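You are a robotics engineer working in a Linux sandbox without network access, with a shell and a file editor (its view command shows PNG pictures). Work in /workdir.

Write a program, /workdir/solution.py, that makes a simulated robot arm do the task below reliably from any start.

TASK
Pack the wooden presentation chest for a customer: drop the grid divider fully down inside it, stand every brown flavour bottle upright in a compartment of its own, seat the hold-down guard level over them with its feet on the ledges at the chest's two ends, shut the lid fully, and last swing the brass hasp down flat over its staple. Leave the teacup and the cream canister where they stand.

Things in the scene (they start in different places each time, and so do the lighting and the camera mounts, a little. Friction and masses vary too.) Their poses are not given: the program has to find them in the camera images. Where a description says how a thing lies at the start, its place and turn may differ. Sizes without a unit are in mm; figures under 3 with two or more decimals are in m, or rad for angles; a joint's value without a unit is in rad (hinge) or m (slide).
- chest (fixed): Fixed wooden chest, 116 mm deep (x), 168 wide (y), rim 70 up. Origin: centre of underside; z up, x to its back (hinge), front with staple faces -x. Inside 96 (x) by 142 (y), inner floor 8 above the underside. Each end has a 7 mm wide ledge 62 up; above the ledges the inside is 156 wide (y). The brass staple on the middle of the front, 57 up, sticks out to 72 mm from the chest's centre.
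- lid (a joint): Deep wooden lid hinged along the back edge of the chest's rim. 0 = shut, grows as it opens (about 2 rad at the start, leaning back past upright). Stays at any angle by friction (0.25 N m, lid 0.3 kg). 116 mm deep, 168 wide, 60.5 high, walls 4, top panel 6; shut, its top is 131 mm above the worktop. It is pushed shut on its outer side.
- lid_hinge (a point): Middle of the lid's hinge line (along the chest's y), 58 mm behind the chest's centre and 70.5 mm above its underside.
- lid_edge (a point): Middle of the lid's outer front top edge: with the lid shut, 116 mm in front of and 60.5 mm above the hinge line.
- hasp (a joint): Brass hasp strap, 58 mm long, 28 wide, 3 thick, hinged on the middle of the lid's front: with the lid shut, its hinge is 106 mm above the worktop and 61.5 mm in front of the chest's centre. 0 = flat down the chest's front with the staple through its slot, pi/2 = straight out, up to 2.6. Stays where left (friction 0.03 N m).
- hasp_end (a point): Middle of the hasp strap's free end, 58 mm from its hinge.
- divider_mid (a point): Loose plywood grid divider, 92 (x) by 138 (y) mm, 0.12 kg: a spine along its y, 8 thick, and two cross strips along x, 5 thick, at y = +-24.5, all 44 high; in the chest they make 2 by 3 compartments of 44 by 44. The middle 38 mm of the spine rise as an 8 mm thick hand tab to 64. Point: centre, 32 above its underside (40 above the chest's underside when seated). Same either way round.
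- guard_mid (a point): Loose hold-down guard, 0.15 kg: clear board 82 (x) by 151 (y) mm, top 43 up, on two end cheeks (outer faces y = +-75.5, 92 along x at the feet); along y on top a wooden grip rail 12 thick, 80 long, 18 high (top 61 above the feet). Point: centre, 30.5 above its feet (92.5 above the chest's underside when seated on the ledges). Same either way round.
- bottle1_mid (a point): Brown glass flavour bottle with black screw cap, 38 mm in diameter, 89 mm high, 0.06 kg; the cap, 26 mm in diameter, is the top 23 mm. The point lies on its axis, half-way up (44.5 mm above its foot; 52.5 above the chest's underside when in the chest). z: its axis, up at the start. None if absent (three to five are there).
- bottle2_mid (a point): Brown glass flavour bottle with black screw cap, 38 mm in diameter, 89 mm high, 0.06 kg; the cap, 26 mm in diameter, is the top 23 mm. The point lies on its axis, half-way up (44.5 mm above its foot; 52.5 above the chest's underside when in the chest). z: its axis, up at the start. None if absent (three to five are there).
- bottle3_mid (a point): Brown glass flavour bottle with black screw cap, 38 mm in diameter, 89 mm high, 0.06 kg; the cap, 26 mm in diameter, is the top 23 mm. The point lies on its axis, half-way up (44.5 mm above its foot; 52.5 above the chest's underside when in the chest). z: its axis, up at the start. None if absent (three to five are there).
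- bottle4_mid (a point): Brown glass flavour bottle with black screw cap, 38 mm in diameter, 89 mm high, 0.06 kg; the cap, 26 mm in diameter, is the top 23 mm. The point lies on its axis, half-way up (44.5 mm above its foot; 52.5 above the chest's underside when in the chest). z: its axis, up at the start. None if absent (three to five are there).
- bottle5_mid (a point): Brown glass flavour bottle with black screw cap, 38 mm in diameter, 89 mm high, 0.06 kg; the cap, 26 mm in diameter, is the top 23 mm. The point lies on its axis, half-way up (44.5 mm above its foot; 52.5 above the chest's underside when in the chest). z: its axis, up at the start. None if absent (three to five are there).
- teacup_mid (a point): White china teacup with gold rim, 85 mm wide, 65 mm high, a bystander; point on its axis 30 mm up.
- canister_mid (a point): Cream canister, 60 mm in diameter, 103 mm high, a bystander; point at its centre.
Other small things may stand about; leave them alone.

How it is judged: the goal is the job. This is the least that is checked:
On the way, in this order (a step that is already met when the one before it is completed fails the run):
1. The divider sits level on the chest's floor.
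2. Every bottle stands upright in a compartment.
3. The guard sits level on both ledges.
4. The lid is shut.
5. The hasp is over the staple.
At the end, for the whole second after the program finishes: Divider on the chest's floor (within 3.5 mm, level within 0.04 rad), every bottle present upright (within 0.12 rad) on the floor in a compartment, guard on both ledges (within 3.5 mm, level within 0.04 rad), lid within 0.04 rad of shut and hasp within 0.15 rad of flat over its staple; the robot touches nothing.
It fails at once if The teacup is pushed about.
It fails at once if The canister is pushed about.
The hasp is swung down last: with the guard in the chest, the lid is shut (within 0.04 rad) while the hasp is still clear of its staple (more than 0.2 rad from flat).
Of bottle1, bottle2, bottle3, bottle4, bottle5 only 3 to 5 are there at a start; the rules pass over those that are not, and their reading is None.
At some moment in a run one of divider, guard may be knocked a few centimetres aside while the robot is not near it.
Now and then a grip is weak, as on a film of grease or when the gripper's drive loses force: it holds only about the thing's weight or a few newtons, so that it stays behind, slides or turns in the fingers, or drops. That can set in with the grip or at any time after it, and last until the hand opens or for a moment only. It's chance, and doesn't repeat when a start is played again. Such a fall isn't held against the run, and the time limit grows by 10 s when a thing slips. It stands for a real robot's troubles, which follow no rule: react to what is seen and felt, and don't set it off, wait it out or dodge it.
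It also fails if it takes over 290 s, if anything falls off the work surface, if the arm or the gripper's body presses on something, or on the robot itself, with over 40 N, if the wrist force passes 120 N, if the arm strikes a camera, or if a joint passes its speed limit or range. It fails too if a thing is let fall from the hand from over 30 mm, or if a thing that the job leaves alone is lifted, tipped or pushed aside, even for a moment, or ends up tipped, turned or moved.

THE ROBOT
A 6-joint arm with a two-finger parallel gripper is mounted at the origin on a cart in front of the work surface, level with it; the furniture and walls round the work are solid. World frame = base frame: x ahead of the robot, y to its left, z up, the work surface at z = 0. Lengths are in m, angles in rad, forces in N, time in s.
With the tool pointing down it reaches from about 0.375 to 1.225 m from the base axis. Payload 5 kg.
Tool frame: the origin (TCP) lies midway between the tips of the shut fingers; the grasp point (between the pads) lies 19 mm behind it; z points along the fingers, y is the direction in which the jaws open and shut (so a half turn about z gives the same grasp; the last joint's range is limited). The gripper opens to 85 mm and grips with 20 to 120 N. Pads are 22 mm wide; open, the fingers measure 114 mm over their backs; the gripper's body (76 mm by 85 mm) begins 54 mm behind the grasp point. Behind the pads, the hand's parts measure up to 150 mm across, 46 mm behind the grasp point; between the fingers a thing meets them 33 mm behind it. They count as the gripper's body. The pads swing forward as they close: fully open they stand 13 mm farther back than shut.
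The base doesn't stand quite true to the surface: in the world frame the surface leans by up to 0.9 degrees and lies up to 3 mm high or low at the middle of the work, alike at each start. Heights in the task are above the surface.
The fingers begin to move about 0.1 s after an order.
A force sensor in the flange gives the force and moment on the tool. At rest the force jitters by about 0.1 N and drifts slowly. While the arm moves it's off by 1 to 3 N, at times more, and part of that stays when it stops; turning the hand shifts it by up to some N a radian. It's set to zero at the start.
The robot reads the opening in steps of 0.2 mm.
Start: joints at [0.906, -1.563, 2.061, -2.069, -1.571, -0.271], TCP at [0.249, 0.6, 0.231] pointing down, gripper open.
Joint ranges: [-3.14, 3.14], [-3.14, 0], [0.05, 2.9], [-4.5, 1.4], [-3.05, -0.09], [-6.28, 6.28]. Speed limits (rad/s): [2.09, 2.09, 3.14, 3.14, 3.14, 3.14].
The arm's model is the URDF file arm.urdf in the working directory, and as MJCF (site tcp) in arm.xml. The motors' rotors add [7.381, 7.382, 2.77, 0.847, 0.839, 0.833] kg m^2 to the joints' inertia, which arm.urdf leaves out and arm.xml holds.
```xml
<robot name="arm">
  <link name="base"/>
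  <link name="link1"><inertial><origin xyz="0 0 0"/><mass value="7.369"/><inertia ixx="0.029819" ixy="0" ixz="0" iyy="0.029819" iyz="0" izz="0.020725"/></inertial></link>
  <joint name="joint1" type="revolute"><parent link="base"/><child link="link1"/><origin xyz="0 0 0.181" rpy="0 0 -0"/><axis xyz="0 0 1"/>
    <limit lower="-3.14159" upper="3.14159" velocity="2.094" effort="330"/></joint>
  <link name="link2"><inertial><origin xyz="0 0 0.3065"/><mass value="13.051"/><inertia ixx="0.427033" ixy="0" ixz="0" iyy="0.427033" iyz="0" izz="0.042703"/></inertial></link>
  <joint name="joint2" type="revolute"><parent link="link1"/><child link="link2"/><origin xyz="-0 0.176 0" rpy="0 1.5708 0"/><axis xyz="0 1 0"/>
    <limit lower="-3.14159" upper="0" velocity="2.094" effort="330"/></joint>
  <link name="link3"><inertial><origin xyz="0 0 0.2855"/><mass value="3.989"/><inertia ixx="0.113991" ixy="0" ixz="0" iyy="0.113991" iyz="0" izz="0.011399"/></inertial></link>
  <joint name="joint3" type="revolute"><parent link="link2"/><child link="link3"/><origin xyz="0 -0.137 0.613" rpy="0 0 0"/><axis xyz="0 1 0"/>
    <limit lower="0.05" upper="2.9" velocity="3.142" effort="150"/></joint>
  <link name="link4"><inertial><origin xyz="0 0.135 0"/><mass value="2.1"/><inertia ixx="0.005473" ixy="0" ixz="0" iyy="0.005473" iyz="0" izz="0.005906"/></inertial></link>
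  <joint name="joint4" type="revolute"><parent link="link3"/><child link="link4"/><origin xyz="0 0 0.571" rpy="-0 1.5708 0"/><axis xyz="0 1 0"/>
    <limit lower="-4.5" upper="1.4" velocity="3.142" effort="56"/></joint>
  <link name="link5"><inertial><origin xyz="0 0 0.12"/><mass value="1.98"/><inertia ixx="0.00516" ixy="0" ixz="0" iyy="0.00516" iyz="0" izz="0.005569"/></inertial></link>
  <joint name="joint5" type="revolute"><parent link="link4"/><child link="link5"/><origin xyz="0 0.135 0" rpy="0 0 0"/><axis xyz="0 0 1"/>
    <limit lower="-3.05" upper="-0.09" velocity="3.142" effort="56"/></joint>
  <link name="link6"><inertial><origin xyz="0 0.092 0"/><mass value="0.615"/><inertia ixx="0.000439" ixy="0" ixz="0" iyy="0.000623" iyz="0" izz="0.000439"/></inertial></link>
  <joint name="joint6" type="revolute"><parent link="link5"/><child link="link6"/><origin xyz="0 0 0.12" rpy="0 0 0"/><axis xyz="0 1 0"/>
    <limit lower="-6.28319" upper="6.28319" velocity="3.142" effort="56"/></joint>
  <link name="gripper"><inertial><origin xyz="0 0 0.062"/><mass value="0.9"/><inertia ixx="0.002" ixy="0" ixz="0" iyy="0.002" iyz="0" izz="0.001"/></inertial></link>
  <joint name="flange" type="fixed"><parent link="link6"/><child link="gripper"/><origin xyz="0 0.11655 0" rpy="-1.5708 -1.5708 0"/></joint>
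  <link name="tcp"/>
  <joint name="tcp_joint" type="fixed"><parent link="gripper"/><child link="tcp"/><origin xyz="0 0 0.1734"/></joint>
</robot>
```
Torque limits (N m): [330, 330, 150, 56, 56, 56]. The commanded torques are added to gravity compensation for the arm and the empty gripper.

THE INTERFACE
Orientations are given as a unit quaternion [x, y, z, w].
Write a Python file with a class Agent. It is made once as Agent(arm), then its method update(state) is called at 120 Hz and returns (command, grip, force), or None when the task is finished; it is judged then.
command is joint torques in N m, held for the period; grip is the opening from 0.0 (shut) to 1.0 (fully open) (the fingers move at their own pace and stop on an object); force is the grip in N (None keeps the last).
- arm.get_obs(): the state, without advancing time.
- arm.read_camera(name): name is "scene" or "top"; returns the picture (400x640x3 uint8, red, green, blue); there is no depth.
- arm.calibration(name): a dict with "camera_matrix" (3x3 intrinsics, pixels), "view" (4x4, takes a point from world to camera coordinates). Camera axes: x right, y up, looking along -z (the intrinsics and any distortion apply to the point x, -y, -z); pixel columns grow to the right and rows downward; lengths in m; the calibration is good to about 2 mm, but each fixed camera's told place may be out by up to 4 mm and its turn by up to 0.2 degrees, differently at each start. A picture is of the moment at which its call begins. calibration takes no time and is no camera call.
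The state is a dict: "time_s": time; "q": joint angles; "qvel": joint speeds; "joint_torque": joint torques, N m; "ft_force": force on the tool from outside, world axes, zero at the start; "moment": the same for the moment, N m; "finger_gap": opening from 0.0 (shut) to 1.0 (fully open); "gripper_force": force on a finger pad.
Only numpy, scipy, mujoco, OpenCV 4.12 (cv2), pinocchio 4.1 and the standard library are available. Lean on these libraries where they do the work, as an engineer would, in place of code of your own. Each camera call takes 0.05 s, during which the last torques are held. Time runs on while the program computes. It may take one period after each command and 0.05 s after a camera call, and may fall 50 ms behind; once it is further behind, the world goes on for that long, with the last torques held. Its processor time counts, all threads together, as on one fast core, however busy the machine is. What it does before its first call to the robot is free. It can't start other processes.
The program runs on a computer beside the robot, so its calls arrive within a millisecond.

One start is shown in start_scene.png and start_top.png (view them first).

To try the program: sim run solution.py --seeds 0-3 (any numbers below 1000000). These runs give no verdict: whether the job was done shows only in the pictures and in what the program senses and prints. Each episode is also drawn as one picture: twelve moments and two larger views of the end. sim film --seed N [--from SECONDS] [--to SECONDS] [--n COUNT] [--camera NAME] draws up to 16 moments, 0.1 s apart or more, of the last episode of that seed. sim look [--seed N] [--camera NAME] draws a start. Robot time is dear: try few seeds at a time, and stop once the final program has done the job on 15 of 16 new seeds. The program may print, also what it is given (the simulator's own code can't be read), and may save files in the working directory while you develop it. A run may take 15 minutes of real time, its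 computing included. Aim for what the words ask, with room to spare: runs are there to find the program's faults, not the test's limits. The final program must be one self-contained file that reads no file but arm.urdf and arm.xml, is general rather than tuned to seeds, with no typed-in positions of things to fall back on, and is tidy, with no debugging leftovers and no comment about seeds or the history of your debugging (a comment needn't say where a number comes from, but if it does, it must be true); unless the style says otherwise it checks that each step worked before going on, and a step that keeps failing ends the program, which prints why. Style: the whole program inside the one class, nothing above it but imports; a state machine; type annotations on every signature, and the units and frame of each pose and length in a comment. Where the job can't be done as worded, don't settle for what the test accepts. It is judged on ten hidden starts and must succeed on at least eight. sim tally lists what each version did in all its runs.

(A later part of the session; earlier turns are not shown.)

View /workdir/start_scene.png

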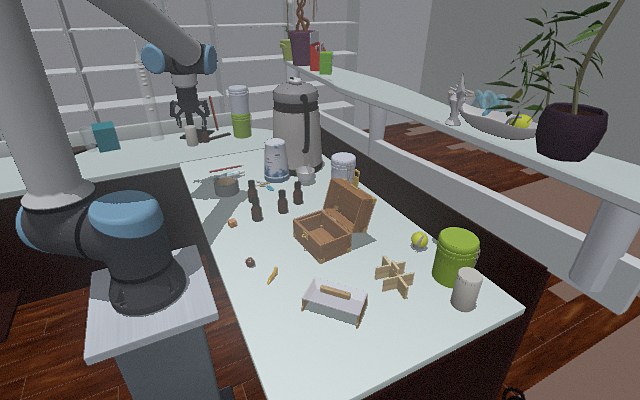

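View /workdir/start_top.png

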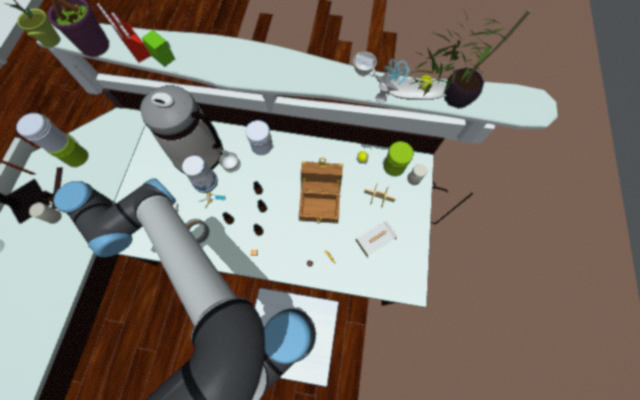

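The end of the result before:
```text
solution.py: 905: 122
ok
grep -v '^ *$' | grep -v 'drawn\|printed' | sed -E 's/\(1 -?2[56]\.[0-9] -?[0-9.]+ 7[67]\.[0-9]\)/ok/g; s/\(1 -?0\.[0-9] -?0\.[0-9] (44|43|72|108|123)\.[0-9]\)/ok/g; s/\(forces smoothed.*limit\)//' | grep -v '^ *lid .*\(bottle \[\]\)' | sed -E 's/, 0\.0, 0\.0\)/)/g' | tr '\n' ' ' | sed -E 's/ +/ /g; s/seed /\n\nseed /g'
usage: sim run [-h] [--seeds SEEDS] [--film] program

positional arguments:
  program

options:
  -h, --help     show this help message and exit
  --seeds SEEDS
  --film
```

```bash
cd /workdir && sim run solution.py --seeds 1000-1003; ls -t pics | head
```

```text
seed 1000: ran (134.79 s, 4.1 s of it while the program computed)
  peaks (forces smoothed over 0.04 s; joint_speed as a share of its limit): {'wrist_N': 16.18, 'joint_speed': 0.68}
  printed:
    Chest packed with 3 bottles and fastened after 133.2 s.
seed 1001: ran (157.23 s, 6.43 s of it while the program computed)
  peaks (forces smoothed over 0.04 s; joint_speed as a share of its limit): {'wrist_N': 13.92, 'joint_speed': 0.68}
  printed:
    27.5 s, pack: the grip on the divider weakened
    Chest packed with 5 bottles and fastened after 155.7 s.
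seed 1002: ran (143.7 s, 4.63 s of it while the program computed)
  peaks (forces smoothed over 0.04 s; joint_speed as a share of its limit): {'wrist_N': 15.37, 'joint_speed': 0.68}
  printed:
    Chest packed with 4 bottles and fastened after 142.1 s.
seed 1003: ran (161.17 s, 7.78 s of it while the program computed)
  peaks (forces smoothed over 0.04 s; joint_speed as a share of its limit): {'wrist_N': 14.96, 'joint_speed': 0.68}
  printed:
    28.8 s, pack: the grip on the divider weakened
    60.9 s, pack: the grip on the bottle weakened
    Chest packed with 3 bottles and fastened after 159.7 s.
seed 1000 drawn, picture: /workdir/pics/film_86_1000.png
seed 1001 drawn, picture: /workdir/pics/film_86_1001.png
seed 1002 drawn, picture: /workdir/pics/film_86_1002.png
seed 1003 drawn, picture: /workdir/pics/film_86_1003.png
4 run
film_86_1003.png
film_86_1002.png
film_86_1001.png
film_86_1000.png
a.png
film_82_15.png
film_82_9.png
film_82_8.png
film_79_227.png
film_79_137.png
```

View /workdir/pics/film_86_1000.png

View /workdir/pics/film_86_1001.png

View /workdir/pics/film_86_1002.png

View /workdir/pics/film_86_1003.png

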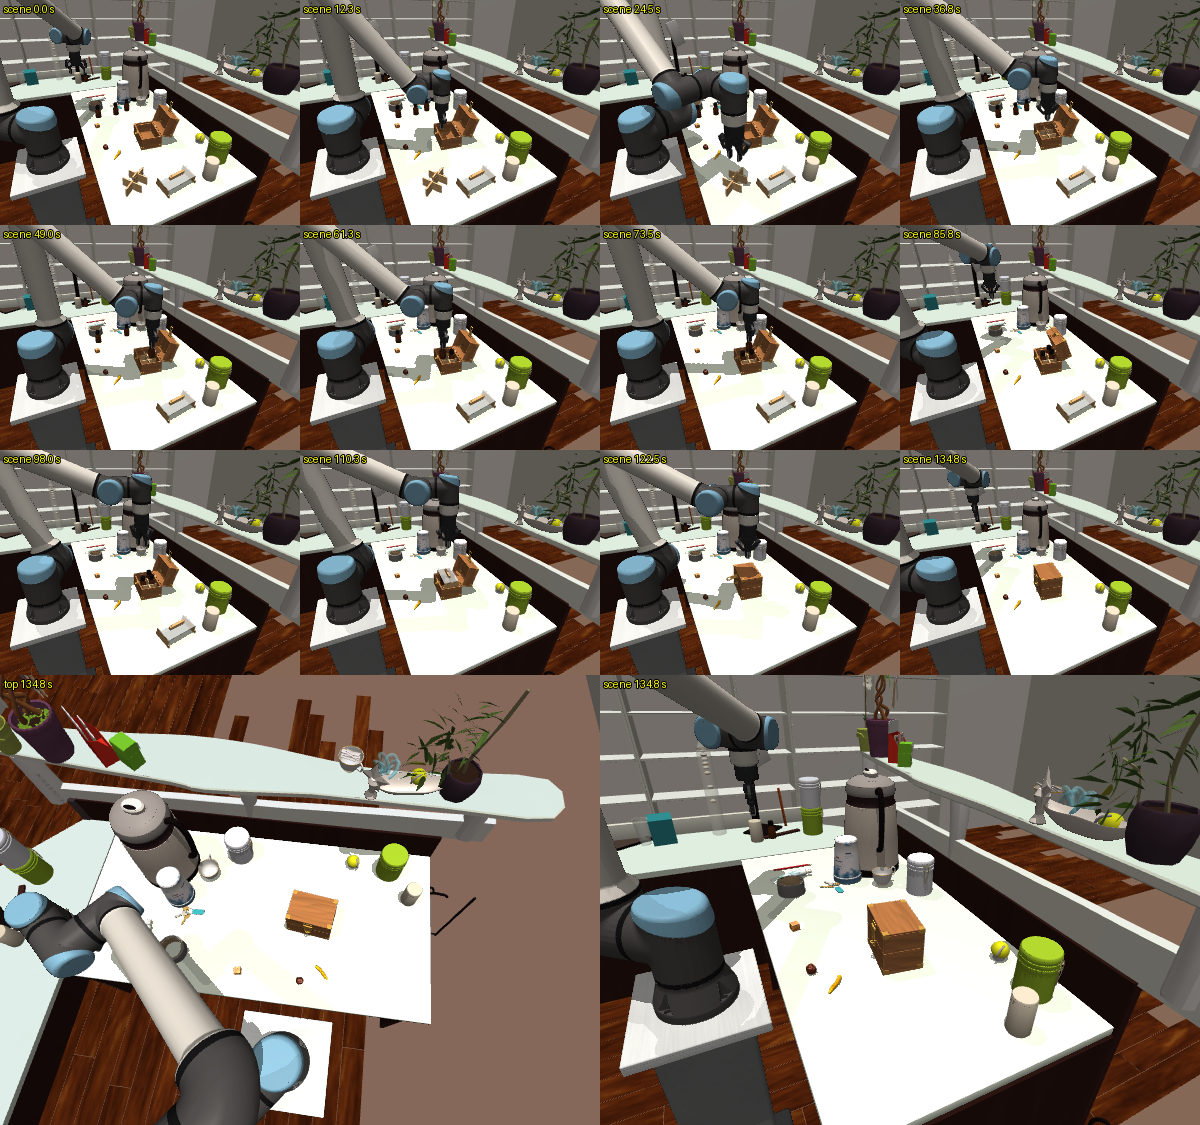

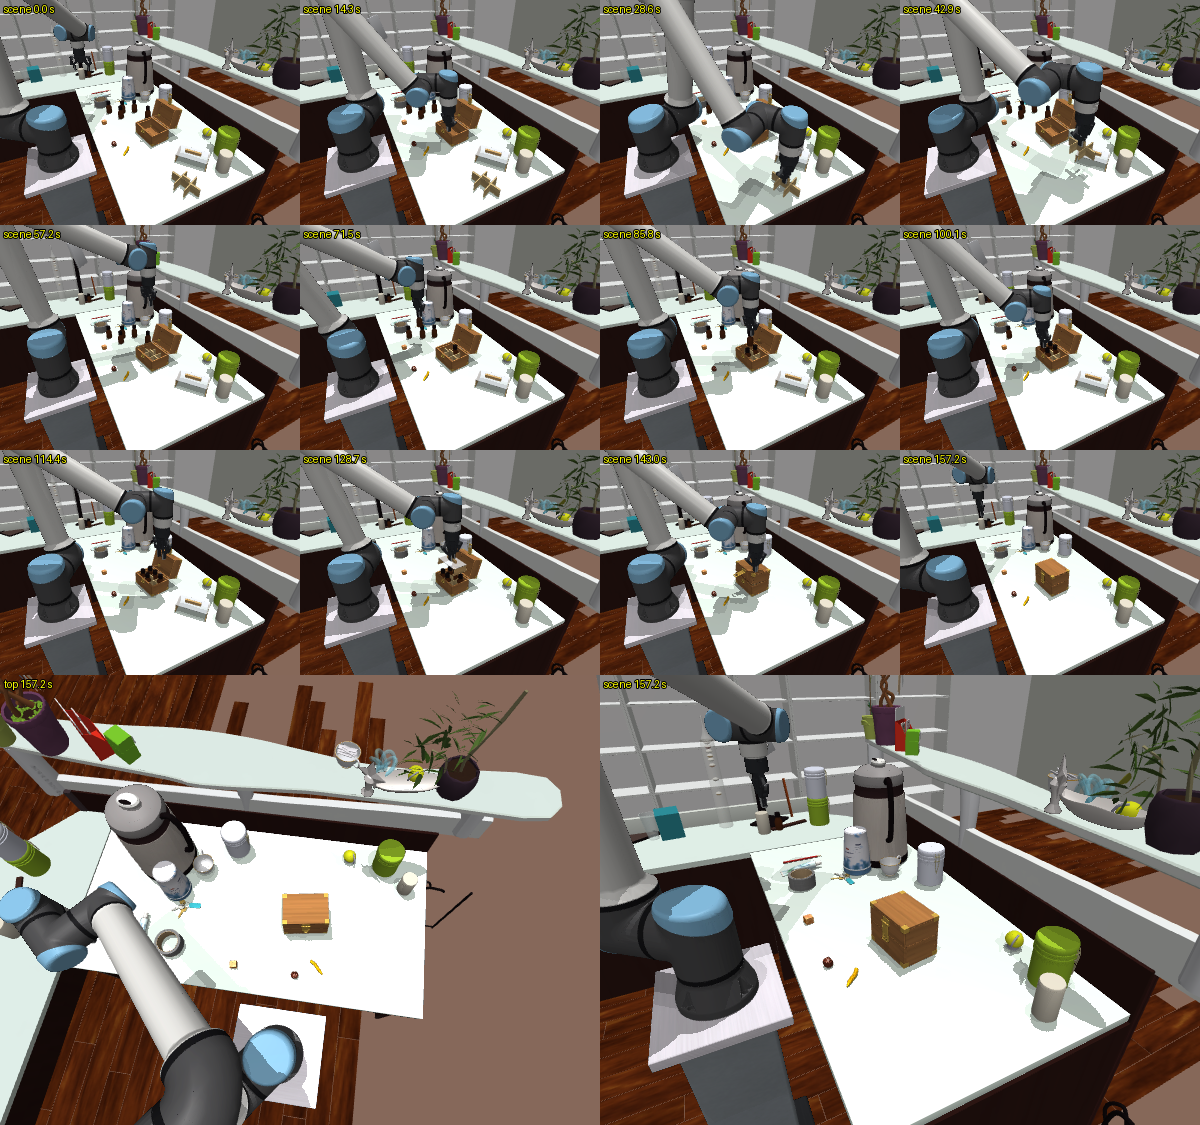

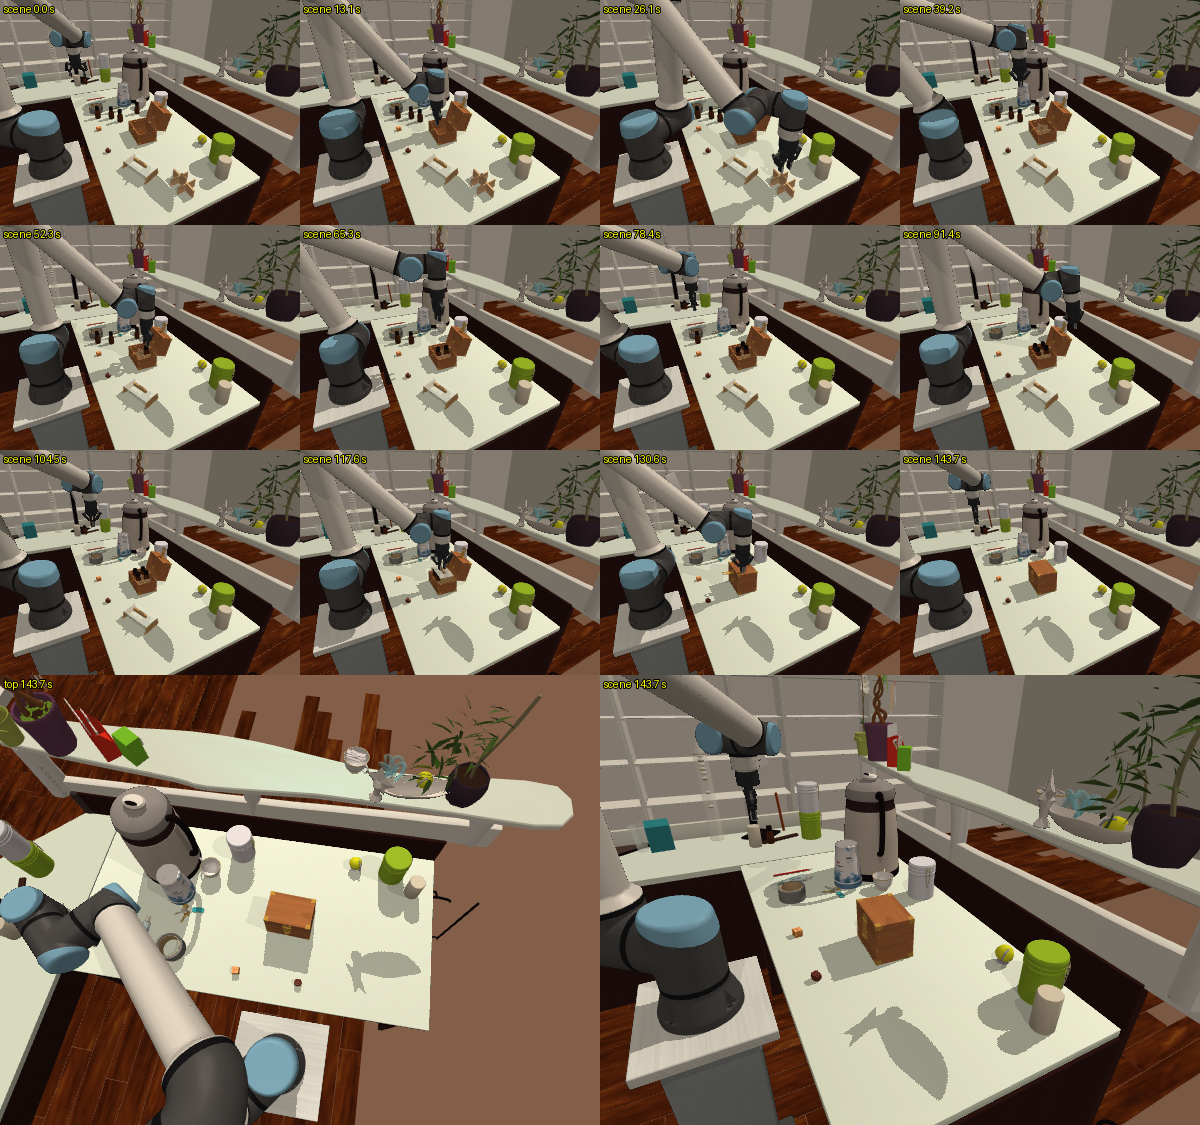

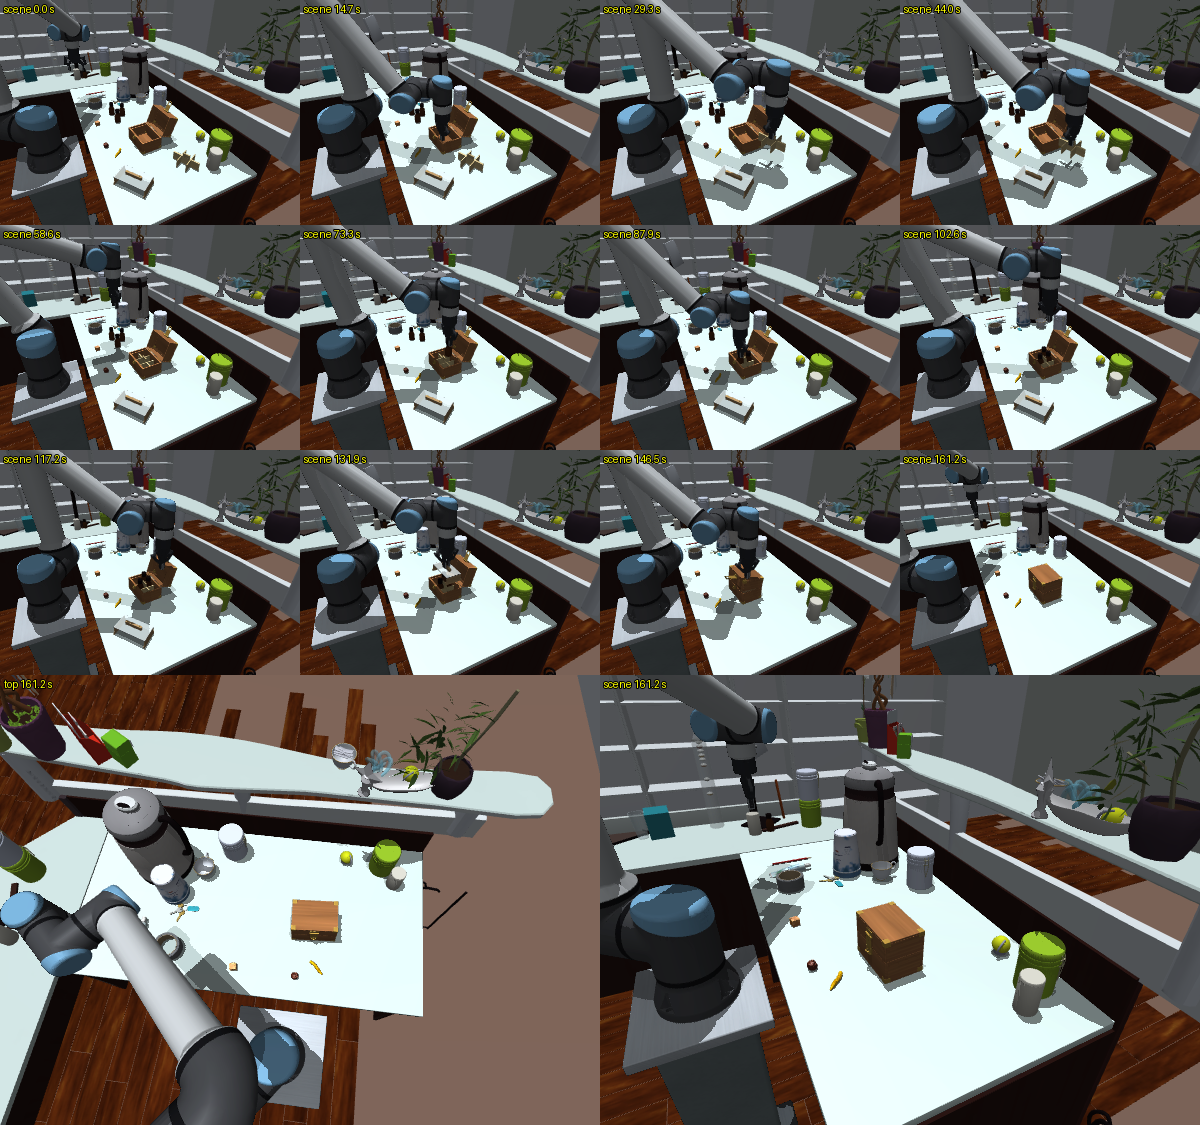

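```bash
cd /workdir && sim run solution.py --seeds 1004-1009
```

```text
seed 1004: ran (156.27 s, 7.29 s of it while the program computed)
  peaks (forces smoothed over 0.04 s; joint_speed as a share of its limit): {'wrist_N': 14.51, 'joint_speed': 0.68}
  printed:
    30.2 s, pack: the grip on the divider weakened
    Chest packed with 5 bottles and fastened after 154.7 s.
seed 1005: ran (138.37 s, 4.52 s of it while the program computed)
  peaks (forces smoothed over 0.04 s; joint_speed as a share of its limit): {'wrist_N': 15.98, 'joint_speed': 0.68}
  printed:
    Chest packed with 5 bottles and fastened after 136.8 s.
seed 1006: ran (141.8 s, 6.33 s of it while the program computed)
  peaks (forces smoothed over 0.04 s; joint_speed as a share of its limit): {'wrist_N': 14.99, 'joint_speed': 0.68}
  printed:
    56.4 s, pack: the grip on the bottle weakened
    Chest packed with 3 bottles and fastened after 140.2 s.
seed 1007: ran (154.7 s, 6.57 s of it while the program computed)
  peaks (forces smoothed over 0.04 s; joint_speed as a share of its limit): {'wrist_N': 14.5, 'joint_speed': 0.69}
  printed:
    44.1 s, pack: the grip on the bottle weakened
    Chest packed with 4 bottles and fastened after 153.1 s.
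seed 1008: ran (142.91 s, 3.89 s of it while the program computed)
  peaks (forces smoothed over 0.04 s; joint_speed as a share of its limit): {'wrist_N': 15.85, 'joint_speed': 0.68}
  printed:
    Chest packed with 5 bottles and fastened after 141.3 s.
seed 1009: ran (170.52 s, 8.03 s of it while the program computed)
  peaks (forces smoothed over 0.04 s; joint_speed as a share of its limit): {'wrist_N': 14.56, 'joint_speed': 0.69}
  printed:
    28.6 s, pack: the grip on the divider weakened
    42.6 s, pack: the grip on the divider weakened
    Chest packed with 5 bottles and fastened after 169.0 s.
seed 1004 drawn, picture: /workdir/pics/film_92_1004.png
seed 1005 drawn, picture: /workdir/pics/film_92_1005.png
seed 1006 drawn, picture: /workdir/pics/film_92_1006.png
seed 1007 drawn, picture: /workdir/pics/film_92_1007.png
seed 1008 drawn, picture: /workdir/pics/film_92_1008.png
seed 1009 drawn, picture: /workdir/pics/film_92_1009.png
6 run
```

View /workdir/pics/film_92_1004.png

View /workdir/pics/film_92_1005.png

View /workdir/pics/film_92_1006.png

View /workdir/pics/film_92_1007.png

View /workdir/pics/film_92_1008.png

View /workdir/pics/film_92_1009.png

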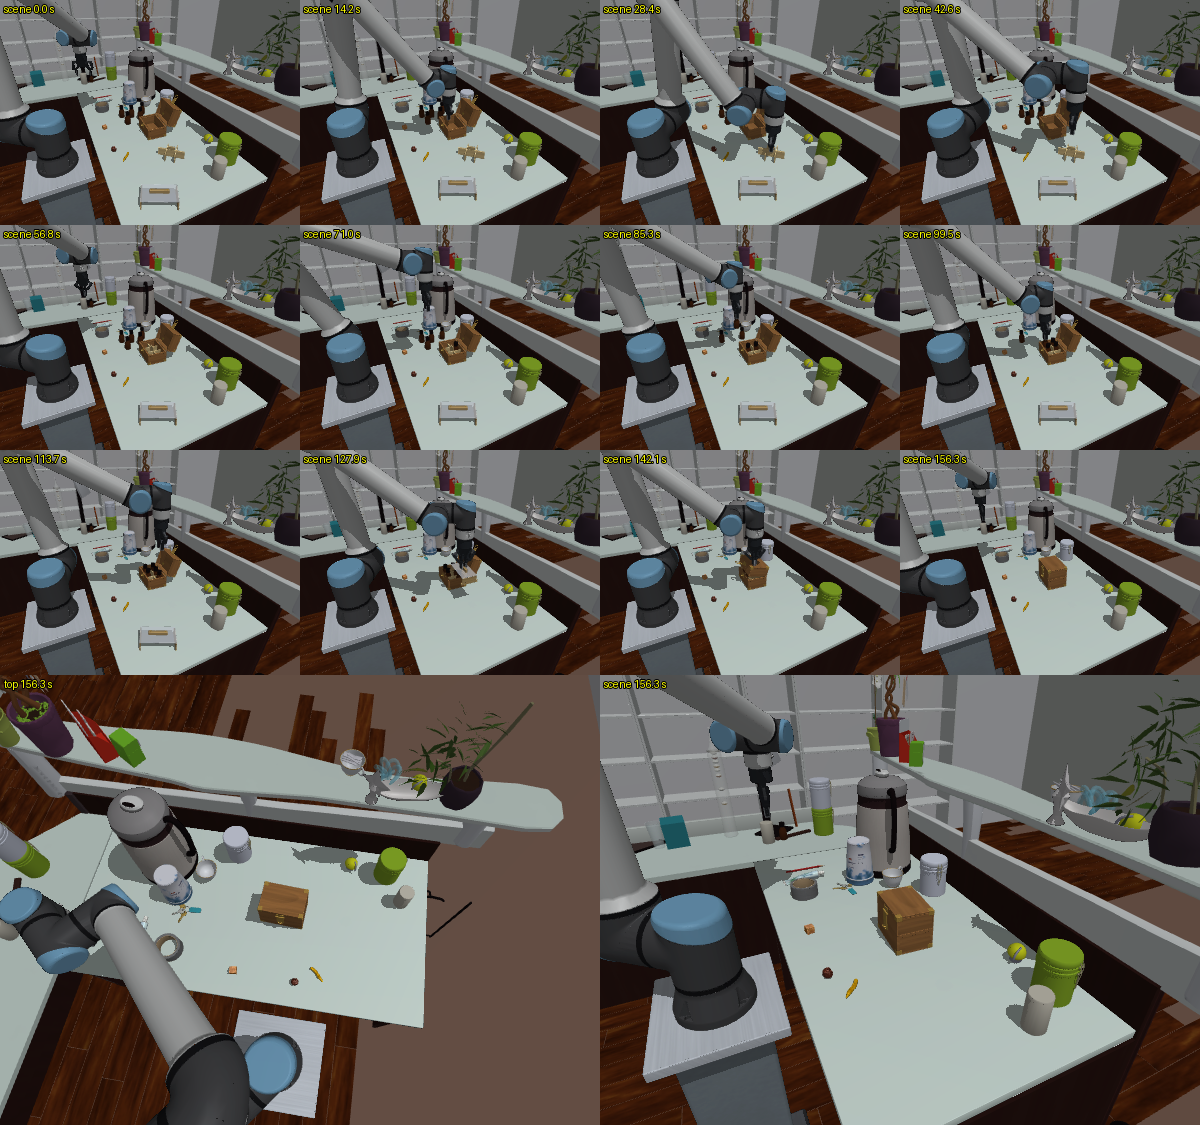

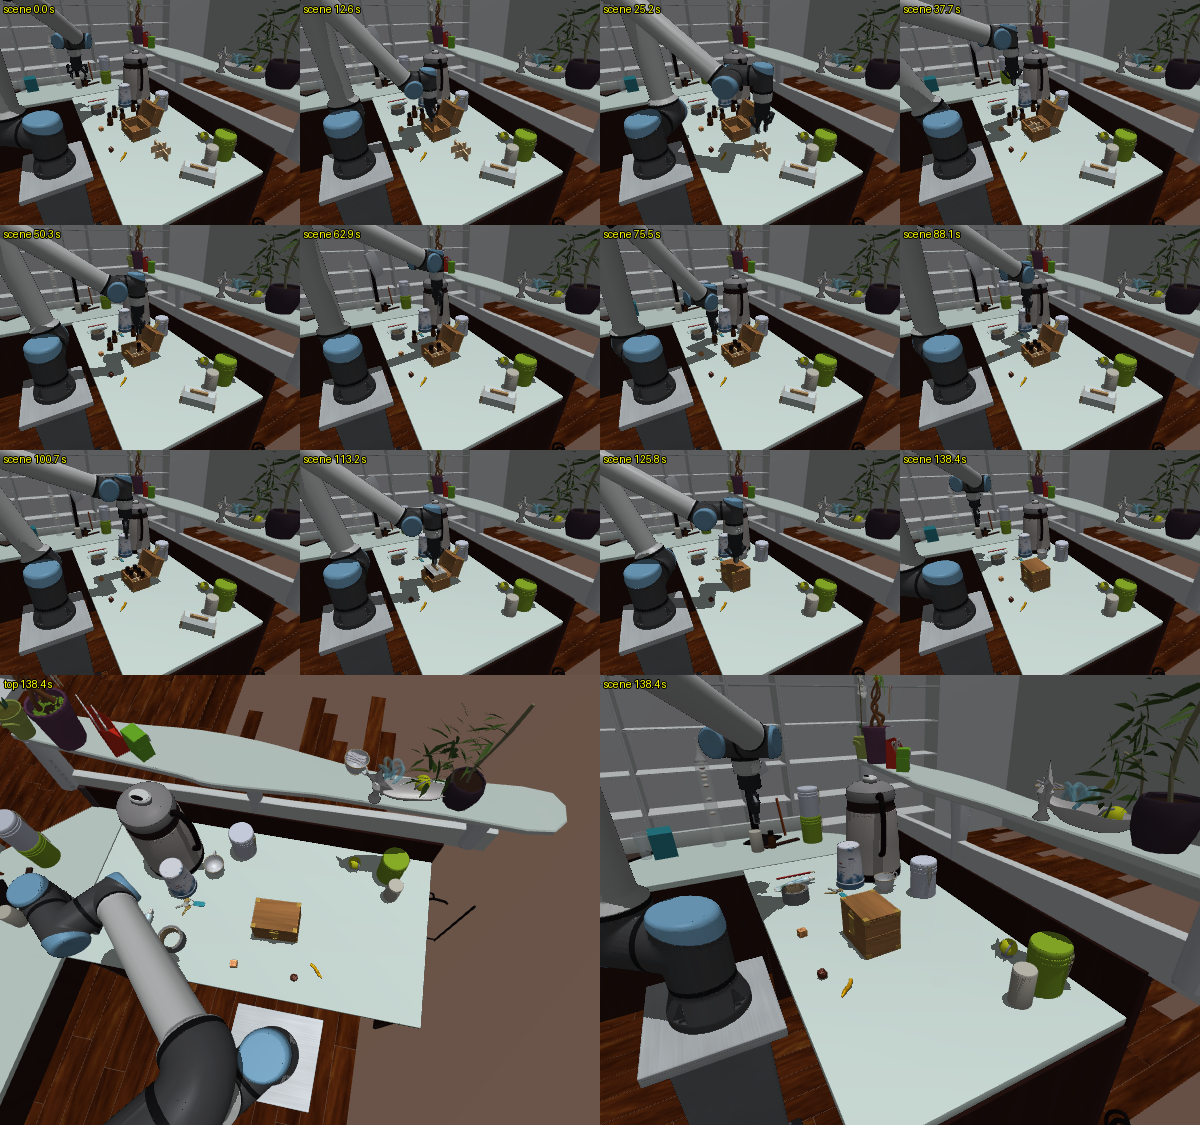

